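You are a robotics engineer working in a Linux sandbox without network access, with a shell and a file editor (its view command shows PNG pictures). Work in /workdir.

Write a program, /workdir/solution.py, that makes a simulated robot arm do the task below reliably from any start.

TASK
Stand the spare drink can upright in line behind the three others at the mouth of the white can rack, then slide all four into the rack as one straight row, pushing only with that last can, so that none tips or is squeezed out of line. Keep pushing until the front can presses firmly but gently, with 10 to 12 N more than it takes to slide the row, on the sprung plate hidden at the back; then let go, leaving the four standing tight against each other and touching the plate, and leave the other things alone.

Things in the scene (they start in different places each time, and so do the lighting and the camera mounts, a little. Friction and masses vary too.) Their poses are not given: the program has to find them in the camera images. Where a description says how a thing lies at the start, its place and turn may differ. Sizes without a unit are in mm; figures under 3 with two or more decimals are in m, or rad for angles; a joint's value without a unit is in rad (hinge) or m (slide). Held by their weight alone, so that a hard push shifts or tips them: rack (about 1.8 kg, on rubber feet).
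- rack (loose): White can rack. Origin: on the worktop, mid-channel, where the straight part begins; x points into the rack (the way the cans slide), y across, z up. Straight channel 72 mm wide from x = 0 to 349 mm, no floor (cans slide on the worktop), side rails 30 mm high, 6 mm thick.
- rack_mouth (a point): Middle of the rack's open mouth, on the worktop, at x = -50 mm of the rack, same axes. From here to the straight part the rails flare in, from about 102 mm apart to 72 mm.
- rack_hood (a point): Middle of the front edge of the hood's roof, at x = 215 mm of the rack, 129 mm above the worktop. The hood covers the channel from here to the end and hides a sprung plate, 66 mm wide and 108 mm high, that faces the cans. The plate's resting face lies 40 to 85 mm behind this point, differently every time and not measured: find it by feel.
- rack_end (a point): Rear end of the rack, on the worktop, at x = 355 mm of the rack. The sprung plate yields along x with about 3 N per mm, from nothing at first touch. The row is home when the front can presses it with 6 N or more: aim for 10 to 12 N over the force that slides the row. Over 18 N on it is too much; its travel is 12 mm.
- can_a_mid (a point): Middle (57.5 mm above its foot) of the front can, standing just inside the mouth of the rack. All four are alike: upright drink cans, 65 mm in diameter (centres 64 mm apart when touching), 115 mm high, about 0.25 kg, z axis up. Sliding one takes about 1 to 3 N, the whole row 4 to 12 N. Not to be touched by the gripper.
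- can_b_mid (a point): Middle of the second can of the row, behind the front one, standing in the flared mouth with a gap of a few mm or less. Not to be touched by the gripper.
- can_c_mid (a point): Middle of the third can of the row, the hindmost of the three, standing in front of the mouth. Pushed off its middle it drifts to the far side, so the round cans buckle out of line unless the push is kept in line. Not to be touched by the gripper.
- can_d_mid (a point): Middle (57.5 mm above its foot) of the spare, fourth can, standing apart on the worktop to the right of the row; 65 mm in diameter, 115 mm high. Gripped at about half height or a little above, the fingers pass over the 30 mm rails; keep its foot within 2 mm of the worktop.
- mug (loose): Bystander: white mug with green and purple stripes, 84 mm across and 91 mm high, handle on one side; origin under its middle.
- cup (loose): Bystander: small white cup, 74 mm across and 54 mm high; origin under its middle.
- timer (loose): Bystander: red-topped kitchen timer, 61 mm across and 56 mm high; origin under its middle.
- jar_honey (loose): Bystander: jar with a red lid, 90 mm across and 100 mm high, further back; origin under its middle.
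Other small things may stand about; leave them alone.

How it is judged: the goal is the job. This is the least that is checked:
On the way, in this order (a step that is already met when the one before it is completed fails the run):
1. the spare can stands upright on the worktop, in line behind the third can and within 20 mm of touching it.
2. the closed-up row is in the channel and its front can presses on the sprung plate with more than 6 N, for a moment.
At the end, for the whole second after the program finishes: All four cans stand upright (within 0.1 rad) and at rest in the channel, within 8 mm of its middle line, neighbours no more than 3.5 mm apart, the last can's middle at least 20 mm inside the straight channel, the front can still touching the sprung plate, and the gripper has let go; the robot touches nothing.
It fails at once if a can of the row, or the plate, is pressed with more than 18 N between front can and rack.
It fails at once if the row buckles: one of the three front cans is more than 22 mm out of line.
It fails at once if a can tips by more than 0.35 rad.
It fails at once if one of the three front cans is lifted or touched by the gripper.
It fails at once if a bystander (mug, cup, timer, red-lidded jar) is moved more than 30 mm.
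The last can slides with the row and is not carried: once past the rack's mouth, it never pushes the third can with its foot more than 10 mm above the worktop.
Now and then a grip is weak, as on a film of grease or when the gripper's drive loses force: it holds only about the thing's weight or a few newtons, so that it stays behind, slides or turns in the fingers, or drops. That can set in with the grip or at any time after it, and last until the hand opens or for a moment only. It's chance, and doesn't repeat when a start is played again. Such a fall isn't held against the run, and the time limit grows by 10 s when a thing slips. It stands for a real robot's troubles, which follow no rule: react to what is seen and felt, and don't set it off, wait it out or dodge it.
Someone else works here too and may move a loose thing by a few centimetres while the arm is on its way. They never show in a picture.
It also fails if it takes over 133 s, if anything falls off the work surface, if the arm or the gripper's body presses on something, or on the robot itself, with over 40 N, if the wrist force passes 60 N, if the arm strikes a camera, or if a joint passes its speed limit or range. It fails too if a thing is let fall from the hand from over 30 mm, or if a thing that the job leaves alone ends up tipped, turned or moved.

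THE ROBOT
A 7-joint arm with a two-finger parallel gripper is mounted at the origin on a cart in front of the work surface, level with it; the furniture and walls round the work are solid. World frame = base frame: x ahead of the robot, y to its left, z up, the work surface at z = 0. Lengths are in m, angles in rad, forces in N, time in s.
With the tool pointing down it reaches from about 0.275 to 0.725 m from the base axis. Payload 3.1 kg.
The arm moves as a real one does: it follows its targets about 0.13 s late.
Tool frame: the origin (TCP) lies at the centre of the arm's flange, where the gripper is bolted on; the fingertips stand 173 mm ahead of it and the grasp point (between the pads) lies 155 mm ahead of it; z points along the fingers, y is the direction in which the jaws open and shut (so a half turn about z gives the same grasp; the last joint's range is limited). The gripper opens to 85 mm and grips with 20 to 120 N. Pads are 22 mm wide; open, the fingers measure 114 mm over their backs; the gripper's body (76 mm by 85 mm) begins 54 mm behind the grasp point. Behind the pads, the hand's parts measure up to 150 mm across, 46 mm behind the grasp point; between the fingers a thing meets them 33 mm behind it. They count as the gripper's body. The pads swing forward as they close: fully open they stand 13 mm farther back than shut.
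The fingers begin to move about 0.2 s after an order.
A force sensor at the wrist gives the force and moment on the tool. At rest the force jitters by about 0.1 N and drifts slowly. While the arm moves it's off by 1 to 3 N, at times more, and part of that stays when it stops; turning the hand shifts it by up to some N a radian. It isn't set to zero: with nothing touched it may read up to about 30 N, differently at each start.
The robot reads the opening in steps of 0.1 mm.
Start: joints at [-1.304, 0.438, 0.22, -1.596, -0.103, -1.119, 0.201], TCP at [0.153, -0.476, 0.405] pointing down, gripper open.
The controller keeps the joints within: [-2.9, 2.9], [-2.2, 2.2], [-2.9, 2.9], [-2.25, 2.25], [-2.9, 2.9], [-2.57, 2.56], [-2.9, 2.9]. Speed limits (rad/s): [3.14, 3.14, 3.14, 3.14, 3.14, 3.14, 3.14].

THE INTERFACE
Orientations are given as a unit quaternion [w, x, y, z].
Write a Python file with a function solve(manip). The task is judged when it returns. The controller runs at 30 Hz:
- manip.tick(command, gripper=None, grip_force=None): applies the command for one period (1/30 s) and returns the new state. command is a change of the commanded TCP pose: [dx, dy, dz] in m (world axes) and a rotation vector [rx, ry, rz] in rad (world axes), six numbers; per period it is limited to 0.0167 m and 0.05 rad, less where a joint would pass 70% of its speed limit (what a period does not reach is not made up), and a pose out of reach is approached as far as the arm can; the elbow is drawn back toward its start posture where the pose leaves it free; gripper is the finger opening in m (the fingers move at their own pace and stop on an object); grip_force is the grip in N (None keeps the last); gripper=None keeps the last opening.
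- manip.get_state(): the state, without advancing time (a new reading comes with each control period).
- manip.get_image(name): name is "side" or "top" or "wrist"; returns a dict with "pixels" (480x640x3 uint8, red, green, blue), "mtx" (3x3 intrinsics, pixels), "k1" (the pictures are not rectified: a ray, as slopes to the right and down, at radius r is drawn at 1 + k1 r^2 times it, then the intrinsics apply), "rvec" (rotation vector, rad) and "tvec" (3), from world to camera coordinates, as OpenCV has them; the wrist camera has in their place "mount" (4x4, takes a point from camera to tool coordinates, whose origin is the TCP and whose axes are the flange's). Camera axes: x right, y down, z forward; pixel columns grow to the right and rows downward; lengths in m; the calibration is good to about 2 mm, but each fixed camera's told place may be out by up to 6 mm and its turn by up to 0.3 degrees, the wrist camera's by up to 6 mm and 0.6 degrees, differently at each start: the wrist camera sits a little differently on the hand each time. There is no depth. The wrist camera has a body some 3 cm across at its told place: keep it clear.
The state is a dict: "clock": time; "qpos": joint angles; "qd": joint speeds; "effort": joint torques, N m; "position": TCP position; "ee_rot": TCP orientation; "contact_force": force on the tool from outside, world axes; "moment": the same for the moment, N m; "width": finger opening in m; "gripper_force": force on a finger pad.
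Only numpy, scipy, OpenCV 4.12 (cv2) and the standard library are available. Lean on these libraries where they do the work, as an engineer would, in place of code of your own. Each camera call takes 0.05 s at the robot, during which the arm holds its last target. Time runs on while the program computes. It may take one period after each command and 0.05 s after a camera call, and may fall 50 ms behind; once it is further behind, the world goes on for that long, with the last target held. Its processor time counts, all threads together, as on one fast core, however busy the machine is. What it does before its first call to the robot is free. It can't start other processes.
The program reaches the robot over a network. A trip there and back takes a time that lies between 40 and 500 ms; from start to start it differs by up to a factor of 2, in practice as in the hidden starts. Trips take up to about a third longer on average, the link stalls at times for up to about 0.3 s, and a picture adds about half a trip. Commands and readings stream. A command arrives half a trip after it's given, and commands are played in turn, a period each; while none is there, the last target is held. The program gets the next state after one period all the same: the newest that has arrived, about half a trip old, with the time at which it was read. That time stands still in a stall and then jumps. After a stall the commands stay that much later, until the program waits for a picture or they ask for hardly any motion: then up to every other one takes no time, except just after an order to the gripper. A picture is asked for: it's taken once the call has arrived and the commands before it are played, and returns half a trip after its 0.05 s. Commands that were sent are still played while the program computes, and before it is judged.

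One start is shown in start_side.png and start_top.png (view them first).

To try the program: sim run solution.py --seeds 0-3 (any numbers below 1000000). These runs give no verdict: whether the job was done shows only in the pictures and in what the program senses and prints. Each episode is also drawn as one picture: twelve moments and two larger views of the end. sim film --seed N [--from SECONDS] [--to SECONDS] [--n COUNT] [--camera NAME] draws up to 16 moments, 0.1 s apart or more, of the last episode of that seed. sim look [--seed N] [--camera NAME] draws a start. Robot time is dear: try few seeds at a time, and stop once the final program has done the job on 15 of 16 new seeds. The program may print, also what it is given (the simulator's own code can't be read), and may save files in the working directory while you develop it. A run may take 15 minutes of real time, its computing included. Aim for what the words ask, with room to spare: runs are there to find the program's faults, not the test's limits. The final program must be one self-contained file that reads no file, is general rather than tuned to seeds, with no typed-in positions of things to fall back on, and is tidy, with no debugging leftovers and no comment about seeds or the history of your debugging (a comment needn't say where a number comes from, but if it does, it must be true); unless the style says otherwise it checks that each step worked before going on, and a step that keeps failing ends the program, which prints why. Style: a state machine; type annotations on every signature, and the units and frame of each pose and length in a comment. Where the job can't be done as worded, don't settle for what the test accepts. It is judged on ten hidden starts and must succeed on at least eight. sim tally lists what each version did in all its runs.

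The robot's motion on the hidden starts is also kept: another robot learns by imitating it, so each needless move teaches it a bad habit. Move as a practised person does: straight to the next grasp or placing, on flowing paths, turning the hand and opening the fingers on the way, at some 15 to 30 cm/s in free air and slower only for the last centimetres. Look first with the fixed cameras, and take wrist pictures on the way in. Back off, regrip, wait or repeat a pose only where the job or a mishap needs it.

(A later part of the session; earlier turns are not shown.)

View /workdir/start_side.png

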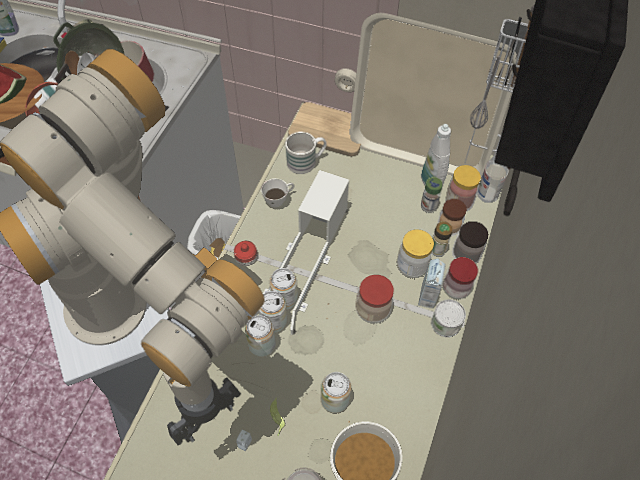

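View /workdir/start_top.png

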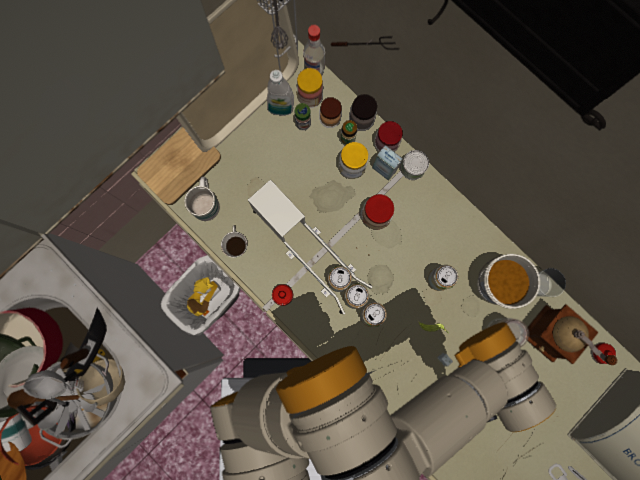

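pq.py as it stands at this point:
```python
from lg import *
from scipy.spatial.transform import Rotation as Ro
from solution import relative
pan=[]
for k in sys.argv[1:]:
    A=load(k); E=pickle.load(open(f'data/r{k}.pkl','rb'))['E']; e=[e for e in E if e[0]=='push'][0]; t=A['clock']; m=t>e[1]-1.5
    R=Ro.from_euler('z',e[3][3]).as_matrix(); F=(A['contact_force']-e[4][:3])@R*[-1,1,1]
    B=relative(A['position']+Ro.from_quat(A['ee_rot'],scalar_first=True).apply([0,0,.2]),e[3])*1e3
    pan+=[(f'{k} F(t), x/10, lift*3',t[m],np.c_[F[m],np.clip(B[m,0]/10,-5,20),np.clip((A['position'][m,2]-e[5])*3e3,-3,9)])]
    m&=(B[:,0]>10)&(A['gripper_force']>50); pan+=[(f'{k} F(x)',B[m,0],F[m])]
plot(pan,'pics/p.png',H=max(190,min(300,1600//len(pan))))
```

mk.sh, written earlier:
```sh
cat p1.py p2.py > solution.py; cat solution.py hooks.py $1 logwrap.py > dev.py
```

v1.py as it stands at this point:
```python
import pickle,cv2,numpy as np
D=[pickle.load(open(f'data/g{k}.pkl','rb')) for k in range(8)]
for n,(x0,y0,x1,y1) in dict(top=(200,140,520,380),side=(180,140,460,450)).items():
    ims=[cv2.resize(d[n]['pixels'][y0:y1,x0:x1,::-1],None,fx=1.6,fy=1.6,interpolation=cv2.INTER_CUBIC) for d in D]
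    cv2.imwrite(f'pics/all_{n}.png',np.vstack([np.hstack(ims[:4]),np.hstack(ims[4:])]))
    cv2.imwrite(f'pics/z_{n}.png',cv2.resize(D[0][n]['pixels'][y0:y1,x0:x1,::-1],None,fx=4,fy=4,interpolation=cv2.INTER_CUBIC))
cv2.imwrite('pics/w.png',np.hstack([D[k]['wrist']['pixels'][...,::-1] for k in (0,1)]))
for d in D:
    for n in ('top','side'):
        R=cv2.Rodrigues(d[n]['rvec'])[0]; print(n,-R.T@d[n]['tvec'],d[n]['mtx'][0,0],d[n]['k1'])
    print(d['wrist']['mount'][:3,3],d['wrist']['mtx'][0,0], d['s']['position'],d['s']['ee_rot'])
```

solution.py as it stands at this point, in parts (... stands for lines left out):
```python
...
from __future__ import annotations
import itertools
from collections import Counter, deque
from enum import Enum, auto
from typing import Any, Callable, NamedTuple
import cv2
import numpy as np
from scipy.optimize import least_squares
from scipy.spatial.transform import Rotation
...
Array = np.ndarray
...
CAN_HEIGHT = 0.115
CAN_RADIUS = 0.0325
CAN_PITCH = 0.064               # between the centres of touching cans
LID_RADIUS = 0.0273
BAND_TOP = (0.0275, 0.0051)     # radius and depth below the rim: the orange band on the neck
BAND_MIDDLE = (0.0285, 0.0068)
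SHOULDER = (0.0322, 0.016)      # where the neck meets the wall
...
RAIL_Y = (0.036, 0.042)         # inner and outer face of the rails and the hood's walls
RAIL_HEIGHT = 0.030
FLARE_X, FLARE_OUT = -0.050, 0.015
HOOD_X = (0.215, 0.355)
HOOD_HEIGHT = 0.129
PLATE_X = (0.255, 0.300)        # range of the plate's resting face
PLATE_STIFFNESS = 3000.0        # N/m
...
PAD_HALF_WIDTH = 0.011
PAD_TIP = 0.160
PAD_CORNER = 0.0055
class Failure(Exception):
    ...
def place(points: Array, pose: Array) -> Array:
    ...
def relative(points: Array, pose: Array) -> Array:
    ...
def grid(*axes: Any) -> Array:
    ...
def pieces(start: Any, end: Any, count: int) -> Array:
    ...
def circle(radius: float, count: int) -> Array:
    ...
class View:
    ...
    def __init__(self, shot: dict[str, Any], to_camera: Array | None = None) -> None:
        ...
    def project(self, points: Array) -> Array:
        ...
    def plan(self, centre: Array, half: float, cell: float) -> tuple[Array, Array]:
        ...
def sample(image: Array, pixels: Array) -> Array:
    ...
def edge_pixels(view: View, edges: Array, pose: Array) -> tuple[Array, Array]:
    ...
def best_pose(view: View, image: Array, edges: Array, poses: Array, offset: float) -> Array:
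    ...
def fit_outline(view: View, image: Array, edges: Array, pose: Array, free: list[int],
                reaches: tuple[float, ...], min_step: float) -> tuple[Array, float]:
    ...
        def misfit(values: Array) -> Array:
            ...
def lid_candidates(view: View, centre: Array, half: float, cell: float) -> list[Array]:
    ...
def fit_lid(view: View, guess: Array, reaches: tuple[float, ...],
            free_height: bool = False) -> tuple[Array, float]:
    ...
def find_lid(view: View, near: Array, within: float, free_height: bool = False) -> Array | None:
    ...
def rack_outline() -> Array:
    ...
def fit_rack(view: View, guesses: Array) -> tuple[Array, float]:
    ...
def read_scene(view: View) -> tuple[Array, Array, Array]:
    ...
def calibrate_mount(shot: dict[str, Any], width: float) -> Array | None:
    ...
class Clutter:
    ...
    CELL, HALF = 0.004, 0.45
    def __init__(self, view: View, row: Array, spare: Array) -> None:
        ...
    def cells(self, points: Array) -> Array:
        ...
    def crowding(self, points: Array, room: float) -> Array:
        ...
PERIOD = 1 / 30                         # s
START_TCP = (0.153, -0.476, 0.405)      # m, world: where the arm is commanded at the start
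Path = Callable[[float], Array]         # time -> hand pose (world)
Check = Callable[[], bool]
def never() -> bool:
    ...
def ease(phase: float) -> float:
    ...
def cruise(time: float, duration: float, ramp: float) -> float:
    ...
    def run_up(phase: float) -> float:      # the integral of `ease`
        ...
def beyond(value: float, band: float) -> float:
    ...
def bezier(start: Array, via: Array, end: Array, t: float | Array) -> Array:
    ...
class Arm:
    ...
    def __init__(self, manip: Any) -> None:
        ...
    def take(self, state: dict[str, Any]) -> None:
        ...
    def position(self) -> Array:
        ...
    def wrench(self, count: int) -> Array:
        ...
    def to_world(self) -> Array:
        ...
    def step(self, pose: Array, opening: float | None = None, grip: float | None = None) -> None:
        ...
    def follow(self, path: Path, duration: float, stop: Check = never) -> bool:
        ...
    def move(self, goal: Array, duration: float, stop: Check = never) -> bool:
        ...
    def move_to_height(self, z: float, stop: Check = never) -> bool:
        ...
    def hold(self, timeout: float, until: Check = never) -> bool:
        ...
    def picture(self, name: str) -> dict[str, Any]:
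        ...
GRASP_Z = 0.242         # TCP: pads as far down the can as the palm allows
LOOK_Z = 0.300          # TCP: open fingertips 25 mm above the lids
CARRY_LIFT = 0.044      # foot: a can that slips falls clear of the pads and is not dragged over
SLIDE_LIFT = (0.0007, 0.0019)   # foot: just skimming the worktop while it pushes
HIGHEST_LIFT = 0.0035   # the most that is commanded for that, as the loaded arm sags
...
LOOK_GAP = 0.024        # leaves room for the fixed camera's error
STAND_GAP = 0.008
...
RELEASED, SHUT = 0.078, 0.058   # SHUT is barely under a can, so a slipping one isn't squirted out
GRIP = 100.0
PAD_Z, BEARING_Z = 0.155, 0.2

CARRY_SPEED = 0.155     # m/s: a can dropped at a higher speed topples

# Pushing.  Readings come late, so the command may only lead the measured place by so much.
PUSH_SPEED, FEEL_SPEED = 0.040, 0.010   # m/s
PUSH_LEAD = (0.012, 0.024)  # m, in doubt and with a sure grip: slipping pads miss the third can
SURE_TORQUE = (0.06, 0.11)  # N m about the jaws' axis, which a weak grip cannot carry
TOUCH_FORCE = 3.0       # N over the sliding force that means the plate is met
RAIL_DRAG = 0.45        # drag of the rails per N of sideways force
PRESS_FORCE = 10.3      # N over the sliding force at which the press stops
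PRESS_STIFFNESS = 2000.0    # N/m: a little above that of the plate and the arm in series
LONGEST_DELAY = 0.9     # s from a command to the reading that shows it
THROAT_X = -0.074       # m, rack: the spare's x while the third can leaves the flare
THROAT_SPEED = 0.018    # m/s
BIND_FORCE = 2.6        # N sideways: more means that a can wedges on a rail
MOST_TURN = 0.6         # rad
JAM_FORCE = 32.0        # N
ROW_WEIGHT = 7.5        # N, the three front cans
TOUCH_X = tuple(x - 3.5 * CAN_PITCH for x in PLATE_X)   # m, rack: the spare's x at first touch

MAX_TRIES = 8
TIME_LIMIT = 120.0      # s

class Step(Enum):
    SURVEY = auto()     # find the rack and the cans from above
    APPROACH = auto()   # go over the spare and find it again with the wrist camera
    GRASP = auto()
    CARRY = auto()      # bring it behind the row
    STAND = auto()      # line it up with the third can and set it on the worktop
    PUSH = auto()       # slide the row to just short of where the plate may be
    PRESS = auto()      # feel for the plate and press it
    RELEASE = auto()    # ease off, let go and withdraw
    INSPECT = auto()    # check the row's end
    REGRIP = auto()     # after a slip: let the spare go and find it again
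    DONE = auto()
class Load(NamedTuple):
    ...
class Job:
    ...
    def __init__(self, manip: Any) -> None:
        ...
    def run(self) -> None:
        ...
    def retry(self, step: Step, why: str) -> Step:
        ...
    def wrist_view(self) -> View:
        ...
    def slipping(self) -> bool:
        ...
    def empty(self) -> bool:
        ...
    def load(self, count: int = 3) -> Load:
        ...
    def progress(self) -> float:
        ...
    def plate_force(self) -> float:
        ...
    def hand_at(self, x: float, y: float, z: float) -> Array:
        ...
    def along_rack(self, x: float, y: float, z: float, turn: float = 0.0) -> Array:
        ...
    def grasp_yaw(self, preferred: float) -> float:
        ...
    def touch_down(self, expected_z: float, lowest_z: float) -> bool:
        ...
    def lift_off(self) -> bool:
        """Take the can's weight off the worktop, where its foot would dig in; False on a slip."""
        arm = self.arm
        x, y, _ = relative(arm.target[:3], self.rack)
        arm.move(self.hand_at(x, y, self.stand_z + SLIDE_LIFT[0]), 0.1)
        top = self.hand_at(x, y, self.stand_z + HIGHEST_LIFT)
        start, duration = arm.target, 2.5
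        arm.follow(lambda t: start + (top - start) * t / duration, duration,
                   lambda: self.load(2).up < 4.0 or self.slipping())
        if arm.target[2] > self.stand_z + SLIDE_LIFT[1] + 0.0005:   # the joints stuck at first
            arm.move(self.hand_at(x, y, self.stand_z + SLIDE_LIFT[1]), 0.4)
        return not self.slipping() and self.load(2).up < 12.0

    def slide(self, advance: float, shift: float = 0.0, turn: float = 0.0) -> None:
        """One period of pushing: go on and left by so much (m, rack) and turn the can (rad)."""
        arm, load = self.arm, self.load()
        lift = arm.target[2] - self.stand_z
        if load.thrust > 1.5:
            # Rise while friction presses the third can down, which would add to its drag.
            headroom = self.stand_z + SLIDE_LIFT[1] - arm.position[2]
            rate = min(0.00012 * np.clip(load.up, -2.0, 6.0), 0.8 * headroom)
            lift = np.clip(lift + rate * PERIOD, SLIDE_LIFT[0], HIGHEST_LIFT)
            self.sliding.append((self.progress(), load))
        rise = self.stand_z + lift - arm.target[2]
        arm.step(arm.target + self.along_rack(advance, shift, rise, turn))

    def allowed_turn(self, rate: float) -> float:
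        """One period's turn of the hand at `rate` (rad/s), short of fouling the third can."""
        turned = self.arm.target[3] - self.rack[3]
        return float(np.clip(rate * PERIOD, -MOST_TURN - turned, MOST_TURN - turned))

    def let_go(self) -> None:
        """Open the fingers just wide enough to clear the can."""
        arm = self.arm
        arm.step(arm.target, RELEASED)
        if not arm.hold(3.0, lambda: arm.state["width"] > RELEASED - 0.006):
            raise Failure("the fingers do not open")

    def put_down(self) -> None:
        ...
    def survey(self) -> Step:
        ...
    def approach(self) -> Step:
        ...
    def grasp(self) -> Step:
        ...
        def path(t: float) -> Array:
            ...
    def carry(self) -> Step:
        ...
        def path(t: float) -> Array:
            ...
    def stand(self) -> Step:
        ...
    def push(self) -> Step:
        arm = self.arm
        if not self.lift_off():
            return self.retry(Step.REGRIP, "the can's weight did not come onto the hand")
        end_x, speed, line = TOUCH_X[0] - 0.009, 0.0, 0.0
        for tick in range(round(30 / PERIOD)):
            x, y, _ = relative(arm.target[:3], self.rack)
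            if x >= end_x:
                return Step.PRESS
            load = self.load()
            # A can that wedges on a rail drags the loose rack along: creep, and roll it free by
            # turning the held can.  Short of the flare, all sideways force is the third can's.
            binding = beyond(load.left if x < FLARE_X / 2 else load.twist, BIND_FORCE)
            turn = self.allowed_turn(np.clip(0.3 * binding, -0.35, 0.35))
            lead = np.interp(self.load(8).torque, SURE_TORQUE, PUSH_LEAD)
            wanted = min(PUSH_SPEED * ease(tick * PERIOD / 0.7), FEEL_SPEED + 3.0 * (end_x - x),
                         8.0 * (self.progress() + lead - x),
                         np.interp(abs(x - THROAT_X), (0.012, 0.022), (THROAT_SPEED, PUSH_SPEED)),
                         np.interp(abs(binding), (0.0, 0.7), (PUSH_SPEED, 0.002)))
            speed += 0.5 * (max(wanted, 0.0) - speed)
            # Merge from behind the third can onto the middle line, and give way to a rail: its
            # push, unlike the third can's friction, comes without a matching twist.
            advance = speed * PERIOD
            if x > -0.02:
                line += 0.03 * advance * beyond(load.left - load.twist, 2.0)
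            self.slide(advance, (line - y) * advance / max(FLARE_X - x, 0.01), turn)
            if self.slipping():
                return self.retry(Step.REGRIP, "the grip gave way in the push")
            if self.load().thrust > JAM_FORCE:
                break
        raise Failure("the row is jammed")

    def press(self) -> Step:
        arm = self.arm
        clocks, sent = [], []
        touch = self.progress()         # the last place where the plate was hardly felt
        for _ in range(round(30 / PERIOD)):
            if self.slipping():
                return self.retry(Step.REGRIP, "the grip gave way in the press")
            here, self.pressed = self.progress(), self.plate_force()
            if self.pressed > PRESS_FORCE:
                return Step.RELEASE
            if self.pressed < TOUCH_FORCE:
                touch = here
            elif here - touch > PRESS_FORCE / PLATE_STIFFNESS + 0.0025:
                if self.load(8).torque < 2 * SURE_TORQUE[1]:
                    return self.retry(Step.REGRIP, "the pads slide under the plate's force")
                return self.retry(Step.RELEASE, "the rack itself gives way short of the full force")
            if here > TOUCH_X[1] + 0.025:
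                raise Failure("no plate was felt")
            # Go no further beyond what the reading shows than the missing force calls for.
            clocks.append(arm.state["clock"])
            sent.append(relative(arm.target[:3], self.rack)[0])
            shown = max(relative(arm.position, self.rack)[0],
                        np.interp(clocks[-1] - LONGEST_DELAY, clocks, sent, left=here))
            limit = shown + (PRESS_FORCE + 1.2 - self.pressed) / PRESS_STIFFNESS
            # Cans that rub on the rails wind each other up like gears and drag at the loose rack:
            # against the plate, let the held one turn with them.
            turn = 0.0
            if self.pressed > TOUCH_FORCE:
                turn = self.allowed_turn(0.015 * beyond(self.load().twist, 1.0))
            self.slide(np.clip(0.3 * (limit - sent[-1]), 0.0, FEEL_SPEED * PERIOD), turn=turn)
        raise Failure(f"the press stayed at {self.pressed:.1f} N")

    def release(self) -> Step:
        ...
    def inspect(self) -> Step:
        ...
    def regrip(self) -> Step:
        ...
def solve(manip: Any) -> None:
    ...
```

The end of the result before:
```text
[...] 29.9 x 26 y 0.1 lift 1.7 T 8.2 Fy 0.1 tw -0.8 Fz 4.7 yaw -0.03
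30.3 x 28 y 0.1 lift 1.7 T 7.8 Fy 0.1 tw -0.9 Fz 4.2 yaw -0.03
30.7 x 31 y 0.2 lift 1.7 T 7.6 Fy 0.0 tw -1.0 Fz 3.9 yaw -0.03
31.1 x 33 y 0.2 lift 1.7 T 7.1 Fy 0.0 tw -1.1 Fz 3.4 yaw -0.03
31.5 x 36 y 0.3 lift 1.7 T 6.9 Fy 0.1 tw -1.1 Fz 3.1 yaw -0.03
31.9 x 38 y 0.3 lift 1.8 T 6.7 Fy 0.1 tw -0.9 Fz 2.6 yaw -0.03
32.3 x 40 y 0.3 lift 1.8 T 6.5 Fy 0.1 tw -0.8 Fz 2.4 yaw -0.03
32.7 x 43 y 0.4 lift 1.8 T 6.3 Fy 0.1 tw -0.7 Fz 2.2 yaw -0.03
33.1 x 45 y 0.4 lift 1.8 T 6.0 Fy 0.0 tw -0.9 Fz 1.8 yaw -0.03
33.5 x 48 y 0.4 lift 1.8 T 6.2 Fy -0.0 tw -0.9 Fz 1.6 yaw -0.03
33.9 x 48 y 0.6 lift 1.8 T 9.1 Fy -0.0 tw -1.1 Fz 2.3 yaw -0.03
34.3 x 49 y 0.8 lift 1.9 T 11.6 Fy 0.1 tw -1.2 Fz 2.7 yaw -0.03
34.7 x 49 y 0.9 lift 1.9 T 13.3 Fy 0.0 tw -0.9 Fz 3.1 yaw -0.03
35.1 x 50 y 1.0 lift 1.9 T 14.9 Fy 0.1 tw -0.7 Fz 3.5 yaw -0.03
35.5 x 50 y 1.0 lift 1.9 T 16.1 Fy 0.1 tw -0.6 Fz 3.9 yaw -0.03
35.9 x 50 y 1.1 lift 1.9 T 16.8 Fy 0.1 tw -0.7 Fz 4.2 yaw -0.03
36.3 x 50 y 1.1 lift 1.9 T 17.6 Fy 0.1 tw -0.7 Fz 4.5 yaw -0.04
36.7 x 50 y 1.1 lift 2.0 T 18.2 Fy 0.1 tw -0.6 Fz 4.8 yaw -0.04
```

```bash
cd /workdir && cat > tw.py <<'E'
import pickle,sys,numpy as np
import solution as S
from scipy.spatial.transform import Rotation as R
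for k in sys.argv[1:]:
  try:
    d=pickle.load(open(f'data/r{k}.pkl','rb')); e=[e for e in d['E'] if e[0]=='push'][-1]; rack,tare,sz=e[3],e[4],e[5]
  except Exception: continue
  T=[t[2] for t in d['T'] if e[1]+1.5<t[2]['clock']<e[2]+2]
  if len(T)<100: continue
  w=np.array([np.r_[t['contact_force'],t['moment']] for t in T])-tare; F=S.place(w[:,:3],rack*[0,0,0,-1]); tw=w[:,5]/.0325; x=S.relative(np.array([t['position'] for t in T]),rack)[:,0]*1e3
  print(k,' | '.join(f"{-np.median(F[m,0]):4.1f} {np.median(F[m,1]):4.1f} {np.median(tw[m]):4.1f}" for a,b in((-160,-125),(-125,-90),(-90,-60),(-60,-25),(-25,5),(5,40)) if (m:=(x>a)&(x<b)).any()))
E
python3 tw.py $(seq 10 44)
```

```text
Traceback (most recent call last):
  File "/workdir/tw.py", line 10, in <module>
    w=np.array([np.r_[t['contact_force'],t['moment']] for t in T])-tare; F=S.place(w[:,:3],rack*[0,0,0,-1]); tw=w[:,5]/.0325; x=S.relative(np.array([t['position'] for t in T]),rack)[:,0]*1e3
      ~~~~~~~~~~~~~~~~~~~~~~~~~~~~~~~~~~~~~~~~~~~~~~~~~~~~~~~~~~~~^~~~~
ValueError: operands could not be broadcast together with shapes (178,6) (3,)
```

```bash
cd /workdir && python3 tw.py $(seq 14 44) 2>&1 | tail -3;  sed -i 's/  if len(T)<100: continue/  if len(T)<100 or len(tare)<6: continue/' tw.py; python3 tw.py $(seq 10 44)
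```

```text
    w=np.array([np.r_[t['contact_force'],t['moment']] for t in T])-tare; F=S.place(w[:,:3],rack*[0,0,0,-1]); tw=w[:,5]/.0325; x=S.relative(np.array([t['position'] for t in T]),rack)[:,0]*1e3
      ~~~~~~~~~~~~~~~~~~~~~~~~~~~~~~~~~~~~~~~~~~~~~~~~~~~~~~~~~~~~^~~~~
ValueError: operands could not be broadcast together with shapes (186,6) (4,) 
30 11.0 -0.1 -1.1 |  7.1 -0.4  0.0 |  4.7  0.3  1.3
31 -0.9 -0.5  0.1 | 11.7  1.6  1.6 | 11.7  1.2  1.2
32  5.4 -0.2 -0.5 |  5.0 -0.2 -0.4 |  4.9 -0.3 -0.6 |  5.4 -2.0 -2.2 |  5.9 -2.4 -2.5 |  5.8 -2.4 -2.6
33  7.1 -0.3  0.2 |  6.9 -0.2  0.4 | 12.3 -4.6 -3.3 |  8.5 -2.7 -2.1 |  6.9 -2.0 -1.5 |  7.0 -2.7 -2.1
34  6.4  0.9  0.6 |  6.4  0.9  0.6 |  6.3  0.8  0.6 |  6.3  0.9  0.7 |  5.8  0.8  0.6 |  6.4  0.1  1.2
35  7.6 -0.5 -1.7 |  7.6 -0.2 -0.2 |  7.2  0.3  0.4 |  7.9  0.2 -0.5 |  8.5  0.2 -1.0 |  8.2 -0.1 -1.2
36  2.9  0.3  0.2 |  2.9  0.2  0.1 |  4.1  0.5  0.1 |  4.2  0.4  0.2 |  3.3  0.2  0.1 |  3.0  0.2  0.1
37  5.7 -0.1 -0.2 |  5.2 -0.1 -0.1 |  4.8 -0.4 -0.2 |  5.6 -2.0 -2.0 |  6.0 -2.2 -2.2 |  5.7 -2.3 -2.2
38  6.3  0.8  0.8 |  6.3  0.8  0.8 |  6.2  0.8  0.8 |  6.1  0.9  0.8 |  5.6  0.8  0.9 |  6.3  0.1  1.4
39  3.0  0.4  0.2 |  2.9  0.2  0.1 |  4.3  0.6  0.2 |  4.2  0.4  0.2 |  3.1  0.3  0.1 |  3.0  0.3  0.1
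40  5.6 -0.1 -0.3 |  5.1 -0.1 -0.3 |  5.0 -0.4 -0.4 |  5.6 -1.9 -2.2 |  6.1 -2.4 -2.5 |  5.8 -2.4 -2.5
41  6.9  0.3  0.4 |  6.4  1.2  0.9 |  7.1  1.5  0.8 | 18.0  7.5  2.0 | 22.1  4.0  4.2 | 27.9  0.4  8.6
42  7.4  1.4  1.8 |  6.4  0.8  1.2 | 10.2  3.0  0.7 | 17.5  6.8 -0.2 | 25.6  0.7  5.0 | 32.2  2.5  7.8
43  7.4  1.3  2.1 |  6.4  0.8  1.3 |  8.6  1.9  1.0 |  9.2  0.0  1.0 |  4.4  0.1  1.5 |  5.2  0.2  1.3
44  4.4 -0.3 -1.0 |  7.4  0.3  1.0 |  9.2  0.4  0.9 |  9.4  0.4  1.0 |  9.9  0.4 -0.3 |  9.2  0.2 -1.0
```

```bash
cd /workdir && python3 - <<'E'
s=open('p2.py').read()
def rep(a,b):
    global s
    assert s.count(a)==1,a
    s=s.replace(a,b)
i=s.index("        end_x, speed, line = TOUCH_X[0]"); j=s.index("""            if self.slipping():
                return self.retry(Step.REGRIP, "the grip gave way in the push")""")
s=s[:i]+'''        end_x, line, speed, moving = TOUCH_X[0] - 0.009, 0.0, 0.0, 0.0
        for _ in range(round(30 / PERIOD)):
            x, y, _ = relative(arm.target[:3], self.rack)
            if x >= end_x:
                return Step.PRESS
            moving += PERIOD
            lead = np.interp(self.load(8).torque, SURE_TORQUE, PUSH_LEAD)
            wanted = min(PUSH_SPEED * ease(moving / 0.7), FEEL_SPEED + 3.0 * (end_x - x),
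                         8.0 * (self.progress() + lead - x),
                         np.interp(abs(x - THROAT_X), (0.010, 0.020), (THROAT_SPEED, PUSH_SPEED)))
            speed += 0.5 * (max(wanted, 0.0) - speed)
            # Merge from behind the third can onto the middle line, and give way to a rail: its
            # push, unlike the third can's friction, comes without a matching twist.
            advance, load = speed * PERIOD, self.load()
            if x > -0.02:
                line += 0.03 * advance * beyond(load.left - load.twist, 2.0)
            self.slide(advance, (line - y) * advance / max(FLARE_X - x, 0.01))
            if moving > 1.0 and self.roll_free():
                speed, moving = 0.0, 0.0
'''+s[j:]
i=s.index("    def allowed_turn"); j=s.index("    def let_go")
s=s[:i]+'''    def allowed_turn(self, turn: float) -> float:
        """As much of a further `turn` (rad) of the hand as keeps the fingers off the third can."""
        turned = self.arm.target[3] - self.rack[3]
        return float(np.clip(turn, -MOST_TURN - turned, MOST_TURN - turned))

    def roll_free(self) -> bool:
        """Roll the third can off a rail it wedges on, by turning the held one; False if no need.

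        Friction would otherwise lock the row and drag the loose rack along.
        """
        arm, load = self.arm, self.load()
        # Short of the flare, no rail can push on the held can itself.
        side = load.left if self.progress() < FLARE_X / 2 else load.twist
        turn = self.allowed_turn(np.sign(side) * ROLL_TURN)
        if abs(side) < WEDGE_FORCE or abs(turn) < ROLL_TURN / 2:
            return False
        print(f"{arm.state['clock']:.1f} s: the third can wedges on a rail; rolling it free")
        arm.move(arm.target + [0.0, 0.0, 0.0, turn], 0.7, self.slipping)
        return True

'''+s[j:]
rep("self.allowed_turn(0.015 * beyond(","self.allowed_turn(0.015 * PERIOD * beyond(")
rep('''THROAT_X = -0.074       # m, rack: the spare's x while the third can leaves the flare
THROAT_SPEED = 0.018    # m/s
BIND_FORCE = 2.6        # N sideways: more means that a can wedges on a rail
MOST_TURN = 0.6         # rad
''','''THROAT_X = -0.070       # m, rack: the spare's x while the third can leaves the flare
WEDGE_FORCE = 3.0       # N sideways that means the third can wedges on a rail
ROLL_TURN, MOST_TURN = 0.25, 0.6    # rad: the hand's turn that frees it, and its whole turn
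''')
rep("PUSH_SPEED, FEEL_SPEED = 0.040, 0.010   # m/s","PUSH_SPEED, THROAT_SPEED, FEEL_SPEED = 0.040, 0.016, 0.010  # m/s")
rep('''        if arm.target[2] > self.stand_z + SLIDE_LIFT[1] + 0.0005:   # the joints stuck at first
            arm.move(self.hand_at(x, y, self.stand_z + SLIDE_LIFT[1]), 0.4)
''','')
rep('''            self.sliding.append((self.progress(), load))
''','''            self.sliding.append((self.progress(), load))
        else:
            lift = max(min(lift, np.mean(SLIDE_LIFT)), lift - 0.008 * PERIOD)
''')
open('p2.py','w').write(s)
E
sh mk.sh; sim run dev.py --seeds 17,28,30 2>&1 | grep -v -e survey -e approach -e " grasp"| cut -c1-200; python3 chk.py 45 46 47; python3 pq.py 45 46 47
```

View /workdir/pics/p.png

```text
seed 17: ran (34.88 s, 0.48 s of it while the program computed)
  peaks (forces smoothed over 0.04 s; joint_speed as a share of its limit): {'wrist_N': 18.93, 'joint_speed': 0.33}
  printed:
      7.9 stand off [ 5.1 -3.6] z 242.99
    16.3 s: the third can wedges on a rail; rolling it free
     11.1 push max 8.5 at -66 sup 4.6 med [6.2 2.2 0.2]
     20.4 press x [ 47.9   0.2 244.9] row 4.7 load [16.9  0.2  2.9 -1.   0.8] turn -0.26
    Done: plate pressed with 10.3 N over the 4.7 N that slide the row; last gap -0.2 mm.
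    log 45
seed 28: ran (34.62 s, 0.31 s of it while the program computed)
  peaks (forces smoothed over 0.04 s; joint_speed as a share of its limit): {'wrist_N': 29.22, 'joint_speed': 0.27}
  printed:
      7.5 stand off [-1.  -6.5] z 242.99
    15.8 s: the third can wedges on a rail; rolling it free
     10.6 push max 22.4 at -67 sup 16.8 med [6.1 1.  0.6]
     19.3 press x [ 52.4  -0.  244.9] row 5.3 load [20.9  0.5  7.2 -1.1  0.8] turn 0.25
    Done: plate pressed with 10.5 N over the 5.3 N that slide the row; last gap 0.5 mm.
    log 46
seed 30: ran (44.28 s, 0.53 s of it while the program computed)
  peaks (forces smoothed over 0.04 s; joint_speed as a share of its limit): {'wrist_N': 16.39, 'joint_speed': 0.27}
  printed:
    6.0 s: the grip gave way in the carry; going on with REGRIP
      6.0 regrip 
    13.5 s: the grip gave way in the carry; going on with REGRIP
     13.5 regrip 
     18.8 stand off [4.4 2.2] z 244.42
     21.9 push max 6.9 at -11 sup 2.2 med [ 5.4  0.6 -0.1]
     30.1 press x [ 51.5   0.1 245.8] row 4.5 load [15.6 -0.1  1.  -0.3  0.6] turn 0.00
    Done: plate pressed with 10.4 N over the 4.5 N that slide the row; last gap -0.5 mm.
    log 47
seed 17 drawn, picture: /workdir/pics/film_70_17.png
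seed 28 drawn, picture: /workdir/pics/film_70_28.png
seed 30 drawn, picture: /workdir/pics/film_70_30.png
3 run
45 hood end shift [-0.4 -0.1] yaw mrad -1 share 0.39 | flare y [-0.7] 0.83 [43.1  1.2] [106.9  -1. ] None 
46 hood end shift [ 0.7 -0. ] yaw mrad 4 share 0.49 | flare y [-3.] 0.46 [47.6  0.1] None None 
47 hood end shift [-0.5  0.1] yaw mrad 0 share 0.42 | flare y [1.6] 1.0 [49.3  2.8] [112.7  -1.2] None
```

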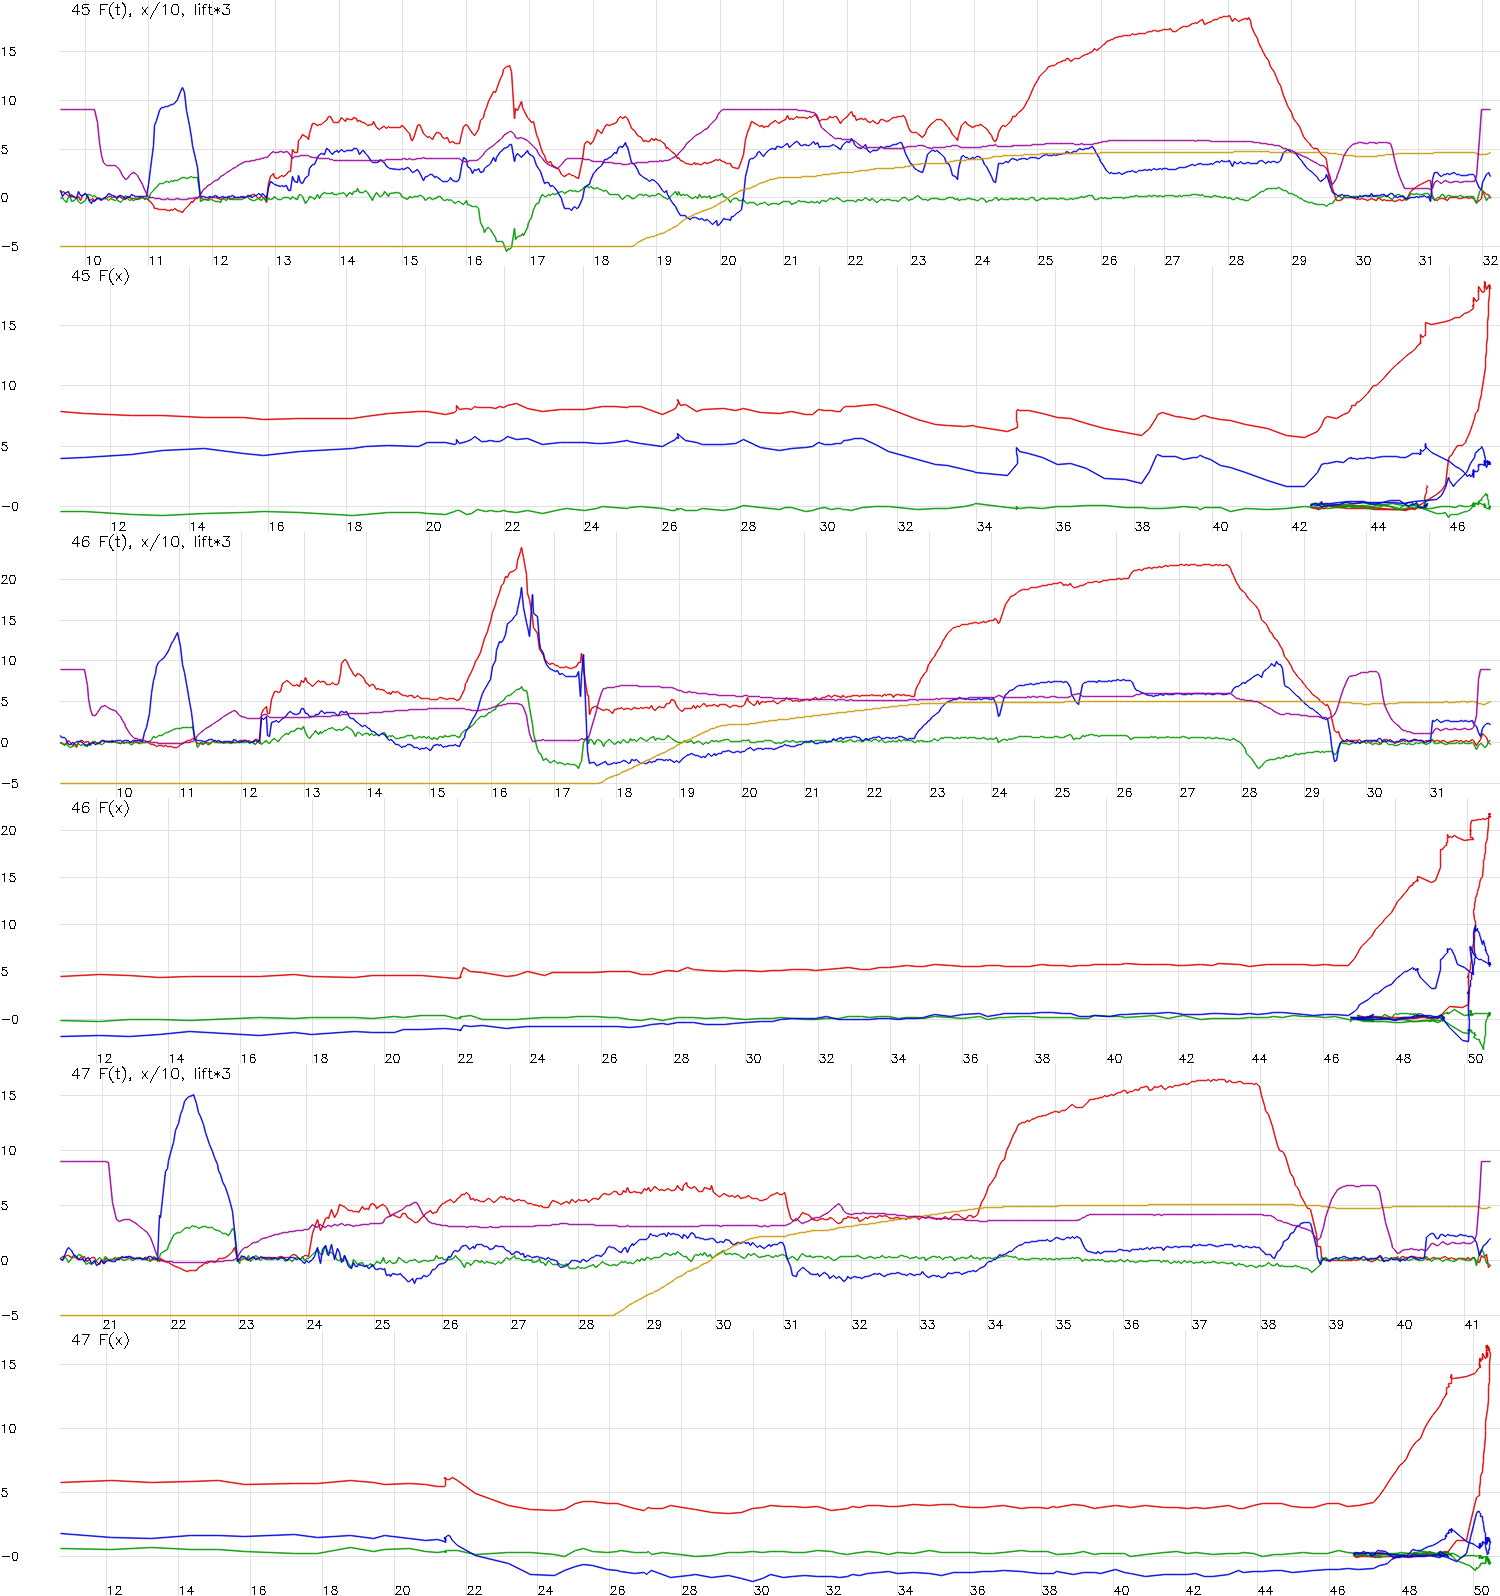

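```bash
cd /workdir && sim run dev.py --seeds 33 2>&1 | grep -v -e survey -e approach | cut -c1-200; python3 - <<'E'
import pickle,numpy as np
for k in (44,47,48):
    d=pickle.load(open(f'data/r{k}.pkl','rb'))
    for e in d['E']:
        if e[0]=='regrip':
            print(k,f'{e[1]:.1f}-{e[2]:.1f}',' | '.join(f"z{s['position'][2]*1e3:.0f} w{s['width']*1e3:.1f} f{s['gripper_force']:.0f}" for c,g,s in d['T'][::2] if e[1]-.3<s['clock']<e[1]+.45))
E
cat chk.py | tail -12
```

```text
seed 33: ran (33.6 s, 0.41 s of it while the program computed)
  peaks (forces smoothed over 0.04 s; joint_speed as a share of its limit): {'wrist_N': 21.27, 'joint_speed': 0.26}; upsets: ['can_d was moved 18 mm at 2.5 s']
  printed:
      3.6 grasp w 62.6 z 242.96
      8.1 stand off [-0.3 -0.8] z 243.03
     10.9 push max 6.9 at 4 sup 1.7 med [6.3 1.1 0.8]
     18.5 press x [ 50.    1.1 244.6] row 5.2 load [19.7  1.4  5.6  1.8  0.8] turn 0.01
    Done: plate pressed with 10.3 N over the 5.2 N that slide the row; last gap 0.7 mm.
    log 48
seed 33 drawn, picture: /workdir/pics/film_71_33.png
1 run
44 6.7-12.5 z243 w62.6 f109 | z243 w62.6 f109 | z245 w62.6 f109 | z251 w62.4 f108 | z261 w62.4 f67 | z272 w63.1 f30 | z281 w63.1 f28 | z285 w63.1 f27 | z287 w63.1 f27 | z288 w63.1 f27
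47 6.0-12.0 z243 w62.6 f111 | z243 w62.6 f110 | z243 w62.6 f98 | z242 w62.4 f71 | z242 w62.7 f57 | z242 w63.0 f45 | z242 w63.0 f44 | z242 w63.0 f43 | z242 w63.0 f43 | z242 w63.0 f43 | z242 w63.0 f43
47 13.5-14.9 z243 w61.9 f111 | z242 w61.9 f111 | z242 w61.9 f113 | z242 w61.9 f112 | z242 w62.8 f46 | z242 w63.5 f11 | z242 w63.5 f10 | z242 w63.5 f10 | z242 w63.5 f10 | z242 w63.5 f10 | z242 w63.5 f10
        if n=='wrist':
            if M is None: M=calibrate_mount(im,s['width'])
            last=im,s
    im,s=last; T=np.eye(4); T[:3,:3]=Rotation.from_quat(s['ee_rot'],scalar_first=True).as_matrix(); T[:3,3]=s['position']
    if s['width']>.07:
        v=View(im,np.linalg.inv(T@M)); R=pickle.load(open(f'data/r{k}.pkl','rb'))['E'][-1][3]
        ed=np.concatenate([pieces((-.005,.0435,.03),(-.045,.0555,.03),12),pieces((-.045,.0495,.03),(-.005,.0375,.03),0+12)]); ed=np.concatenate([ed,ed[:,::-1]*[1,-1,1]])
        p,sh=fit_outline(v,cv2.GaussianBlur(np.clip(v.blue,-.3,.05),(0,0),1)+v.bright/400,ed[np.r_[:12,24:36]],R,[1],(10,4,2),.04)
        print('flare y',relative(p[:3],R)[1:2]*1e3,round(sh,2),end=' ')
        for j in range(3):
            l=find_lid(v,np.r_[T[:2,3]+T[:2,0]*.064*j,.115],.02); print(None if l is None else relative(l,R)[:2]*1e3,end=' ')
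    print()
```

```bash
cd /workdir && sh mk.sh; awk 'length>100{print FILENAME": "FNR": "length}' solution.py; python3 - <<'E'
import ast,re
s=open('solution.py').read(); t=ast.parse(s)
for n in ast.walk(t):
    if isinstance(n,ast.FunctionDef):
        if n.returns is None or any(a.annotation is None and a.arg!='self' for a in n.args.args): print('unannotated',n.name)
for w in set(re.findall(r'\b[A-Z][A-Z_]{2,}\b',s))|{n.name for n in ast.walk(t) if isinstance(n,ast.FunctionDef)}:
    if len(re.findall(r'\b'+w+r'\b',s))<2: print('once',w)
E
md5sum solution.py; sim run solution.py --seeds 34-41 2>&1 | grep -v drawn | cut -c1-220
```

```text
once regrip
once release
once grasp
once MORPH_ELLIPSE
once survey
once MORPH_CLOSE
once INTER_LINEAR
once MORPH_OPEN
once solve
once inspect
once approach
94d5fff9bf37cf8be9e57c49edd0447e  solution.py
seed 34: ran (29.36 s, 0.38 s of it while the program computed)
  peaks (forces smoothed over 0.04 s; joint_speed as a share of its limit): {'wrist_N': 17.9, 'joint_speed': 0.3}
  printed:
    Done: plate pressed with 10.4 N over the 4.4 N that slide the row; last gap 0.6 mm.
seed 35: ran (33.48 s, 0.47 s of it while the program computed)
  peaks (forces smoothed over 0.04 s; joint_speed as a share of its limit): {'wrist_N': 16.05, 'joint_speed': 0.27}; upsets: ['can_d was moved 22 mm at 2.5 s']
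  printed:
    Done: plate pressed with 10.5 N over the 4.1 N that slide the row; last gap 0.1 mm.
seed 36: ran (44.33 s, 0.54 s of it while the program computed)
  peaks (forces smoothed over 0.04 s; joint_speed as a share of its limit): {'wrist_N': 20.77, 'joint_speed': 0.28}
  printed:
    7.0 s: the grip gave way in the carry; going on with REGRIP
    Done: plate pressed with 10.4 N over the 5.1 N that slide the row; last gap -0.7 mm.
seed 37: ran (29.54 s, 0.37 s of it while the program computed)
  peaks (forces smoothed over 0.04 s; joint_speed as a share of its limit): {'wrist_N': 24.32, 'joint_speed': 0.27}
  printed:
    Done: plate pressed with 10.3 N over the 4.5 N that slide the row; last gap 0.4 mm.
seed 38: ran (34.1 s, 0.36 s of it while the program computed)
  peaks (forces smoothed over 0.04 s; joint_speed as a share of its limit): {'wrist_N': 16.32, 'joint_speed': 0.26}; upsets: ['can_d was moved 34 mm at 2.3 s']
  printed:
    Done: plate pressed with 10.4 N over the 4.4 N that slide the row; last gap 0.0 mm.
seed 39: ran (33.27 s, 0.55 s of it while the program computed)
  peaks (forces smoothed over 0.04 s; joint_speed as a share of its limit): {'wrist_N': 19.34, 'joint_speed': 0.24}
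  printed:
    Done: plate pressed with 10.5 N over the 5.1 N that slide the row; last gap 0.1 mm.
seed 40: ran (29.59 s, 0.45 s of it while the program computed)
  peaks (forces smoothed over 0.04 s; joint_speed as a share of its limit): {'wrist_N': 16.41, 'joint_speed': 0.31}
  printed:
    Done: plate pressed with 10.3 N over the 4.7 N that slide the row; last gap -0.1 mm.
seed 41: ran (40.17 s, 0.4 s of it while the program computed)
  peaks (forces smoothed over 0.04 s; joint_speed as a share of its limit): {'wrist_N': 32.48, 'joint_speed': 0.28}; upsets: ['can_d was moved 15 mm at 2.0 s']
  printed:
    Done: plate pressed with 10.3 N over the 5.1 N that slide the row; last gap 0.3 mm.
8 run
```

```bash
cd /workdir && sim run solution.py --seeds 42-49 2>&1 | grep -v drawn | cut -c1-220; python3 - <<'E'
import glob,cv2,numpy as np,re
ims=[]
for s in range(34,50):
    f=max(glob.glob(f'pics/film_*_{s}.png'),key=lambda f:int(f.split('_')[1])); im=cv2.imread(f)[675:,:600]
    im=cv2.resize(im,(400,300),interpolation=cv2.INTER_AREA); cv2.putText(im,str(s),(340,30),0,1,(0,0,255),2); ims.append(im)
cv2.imwrite('pics/w.png',np.vstack([np.hstack(ims[i:i+4]) for i in range(0,16,4)]))
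E
sim tally | tail -3
```

View /workdir/pics/w.png

```text
seed 42: ran (101.74 s, 2.34 s of it while the program computed)
  peaks (forces smoothed over 0.04 s; joint_speed as a share of its limit): {'wrist_N': 20.56, 'joint_speed': 0.33}
  printed:
    12.5 s: the row is not where it was; going on with SURVEY
    26.8 s: the row is not where it was; going on with SURVEY
    35.5 s: the grip gave way in the carry; going on with REGRIP
    38.0 s: the grip gave way in the carry; going on with REGRIP
    50.0 s: the row is not where it was; going on with SURVEY
    64.2 s: the row is not where it was; going on with SURVEY
    78.8 s: the row is not where it was; going on with SURVEY
    93.2 s: the row is not where it was; going on with SURVEY
    Stopped: step GRASP did not lead on in 8 tries.
seed 43: ran (33.29 s, 0.47 s of it while the program computed)
  peaks (forces smoothed over 0.04 s; joint_speed as a share of its limit): {'wrist_N': 16.83, 'joint_speed': 0.31}
  printed:
    15.9 s: the third can wedges on a rail; rolling it free
    Done: plate pressed with 10.3 N over the 4.0 N that slide the row; last gap -0.1 mm.
seed 44: ran (33.22 s, 0.68 s of it while the program computed)
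  peaks (forces smoothed over 0.04 s; joint_speed as a share of its limit): {'wrist_N': 23.55, 'joint_speed': 0.28}
  printed:
    Done: plate pressed with 10.3 N over the 5.0 N that slide the row; last gap 1.0 mm.
seed 45: ran (38.04 s, 0.55 s of it while the program computed)
  peaks (forces smoothed over 0.04 s; joint_speed as a share of its limit): {'wrist_N': 22.3, 'joint_speed': 0.3}
  printed:
    30.6 s: the rack itself gives way short of the full force; going on with RELEASE
    Done: plate pressed with 6.9 N over the 6.3 N that slide the row; last gap 1.1 mm.
seed 46: ran (31.11 s, 0.52 s of it while the program computed)
  peaks (forces smoothed over 0.04 s; joint_speed as a share of its limit): {'wrist_N': 19.88, 'joint_speed': 0.32}
  printed:
    Done: plate pressed with 10.5 N over the 3.8 N that slide the row; last gap 0.3 mm.
seed 47: ran (38.3 s, 0.39 s of it while the program computed)
  peaks (forces smoothed over 0.04 s; joint_speed as a share of its limit): {'wrist_N': 20.25, 'joint_speed': 0.27}
  printed:
    Done: plate pressed with 10.3 N over the 5.2 N that slide the row; last gap -0.9 mm.
seed 48: ran (31.85 s, 0.38 s of it while the program computed)
  peaks (forces smoothed over 0.04 s; joint_speed as a share of its limit): {'wrist_N': 20.79, 'joint_speed': 0.27}; upsets: ['can_d was moved 16 mm at 2.2 s']
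  printed:
    25.1 s: the rack itself gives way short of the full force; going on with RELEASE
    Done: plate pressed with 8.8 N over the 4.3 N that slide the row; last gap -0.0 mm.
seed 49: ran (32.79 s, 0.49 s of it while the program computed)
  peaks (forces smoothed over 0.04 s; joint_speed as a share of its limit): {'wrist_N': 26.9, 'joint_speed': 0.27}; upsets: ['can_d was moved 26 mm at 2.6 s']
  printed:
    15.2 s: the third can wedges on a rail; rolling it free
    Done: plate pressed with 10.4 N over the 5.5 N that slide the row; last gap 0.6 mm.
8 run
version 22, dev.py: 2 runs, on seeds 28,30; peak wrist force 28 N, highest fall 0 mm, largest shift of a thing to be left alone 0 mm
version 23, dev.py: 4 runs, on seeds 17,28,30,33; peak wrist force 29 N, highest fall 0 mm, largest shift of a thing to be left alone 0 mm
version 24, solution.py as it stands: 16 runs, on seeds 34-49; peak wrist force 32 N, highest fall 0 mm, largest shift of a thing to be left alone 1 mm
```

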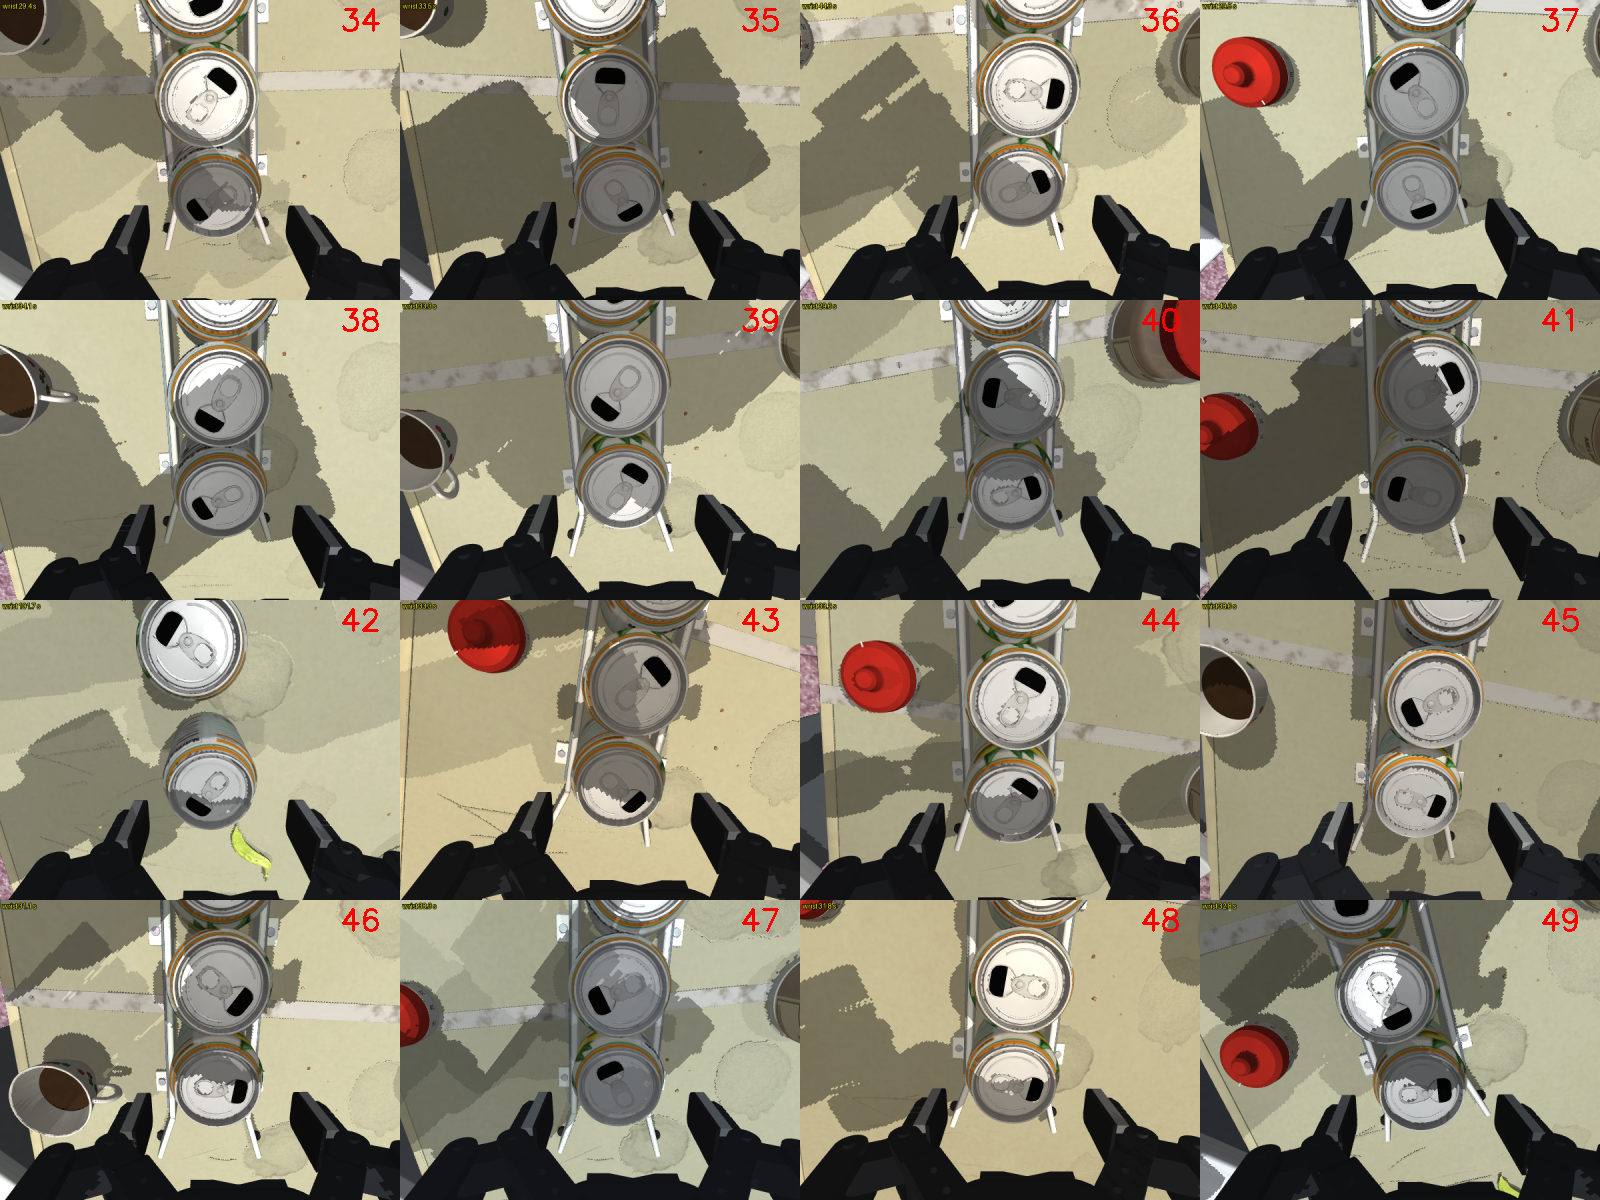

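```bash
cd /workdir && echo "MAX_TRIES=2" > e.py; sh mk.sh e.py; sim run dev.py --seeds 42,45,48 2>&1 | grep -v drawn | cut -c1-200; python3 chk.py 49 50 51
```

```text
seed 42: ran (28.64 s, 0.63 s of it while the program computed)
  peaks (forces smoothed over 0.04 s; joint_speed as a share of its limit): {'wrist_N': 19.97, 'joint_speed': 0.33}
  printed:
      0.0 survey rack [ 486.  -161.2    0.    48.5] c [-105.2    1.3] d [-262.7 -243.3] r 0.717
      0.3 approach off [-1.3  5.6] yaw 0.00 cal True err [-0.2 -0.3  0.3]
      3.6 grasp w 62.4 z 242.93
    12.4 s: the row is not where it was; going on with SURVEY
      7.9 stand off [0. 0.] z 242.93
     12.4 survey rack [ 486.  -161.1    0.    48.5] c [-105.2    1.3] d [-195.8   -2.9] r 0.474
     16.3 approach off [-0.2  3.2] yaw 0.00 cal True err [-0.6  0.3 -0.6]
     19.6 grasp w 62.6 z 242.38
    26.8 s: the row is not where it was; going on with SURVEY
     22.4 stand off [0. 0.] z 242.38
    Stopped: step SURVEY did not lead on in 2 tries.
    log 50
seed 45: ran (36.96 s, 0.33 s of it while the program computed)
  peaks (forces smoothed over 0.04 s; joint_speed as a share of its limit): {'wrist_N': 22.31, 'joint_speed': 0.3}
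  printed:
      0.0 survey rack [ 412.1 -222.     0.    50.7] c [-105.5    0. ] d [-122.9 -205.4] r 0.666
      0.3 approach off [-6.7  5.8] yaw 0.00 cal True err [-0.2 -0.1  0.2]
      3.7 grasp w 62.6 z 242.97
      7.8 stand off [-7.9  5.1] z 243.00
     10.2 push max 7.8 at -108 sup 3.6 med [6. 1. 1.]
    29.6 s: the rack itself gives way short of the full force; going on with RELEASE
     17.5 press x [ 70.6   1.4 244.2] row 6.7 load [18.9 -0.4  5.2  2.5  0.8] turn 0.12
    Done: plate pressed with 7.4 N over the 6.7 N that slide the row; last gap 1.0 mm.
    log 51
seed 48: ran (11.43 s, 0.57 s of it while the program computed)
  peaks (forces smoothed over 0.04 s; joint_speed as a share of its limit): {'wrist_N': 13.55, 'joint_speed': 0.27}; upsets: ['can_d was moved 16 mm at 2.3 s']
  printed:
      0.0 survey rack [ 379.  -281.     0.    48.5] c [-105.2   -0.4] d [   9.3 -155.2] r 0.627
      0.3 approach off [ 8.5 16.6] yaw 0.00 cal True err [-0.2 -0.2  0.2]
      3.7 grasp w 62.3 z 242.89
    5.9 s: the grip gave way in the carry; going on with REGRIP
      5.9 regrip 
      7.2 grasp w 61.9 z 242.41
    8.5 s: the grip gave way in the carry; going on with REGRIP
      8.5 regrip 
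    Stopped: step GRASP did not lead on in 2 tries.
    log 49
3 run
49 hood end shift [-0.1  0.1] yaw mrad 2 share 0.64 | flare y [5.3] 0.46 [  28.3 -150.7] None None 
50 hood end shift [-0.  -0.1] yaw mrad -1 share 0.99 | 
51 hood end shift [ 2.8 -0.1] yaw mrad -1 share 0.41 | flare y [-0.3] 0.5 [65.2  0.7] [130.1  -3.1] None
```

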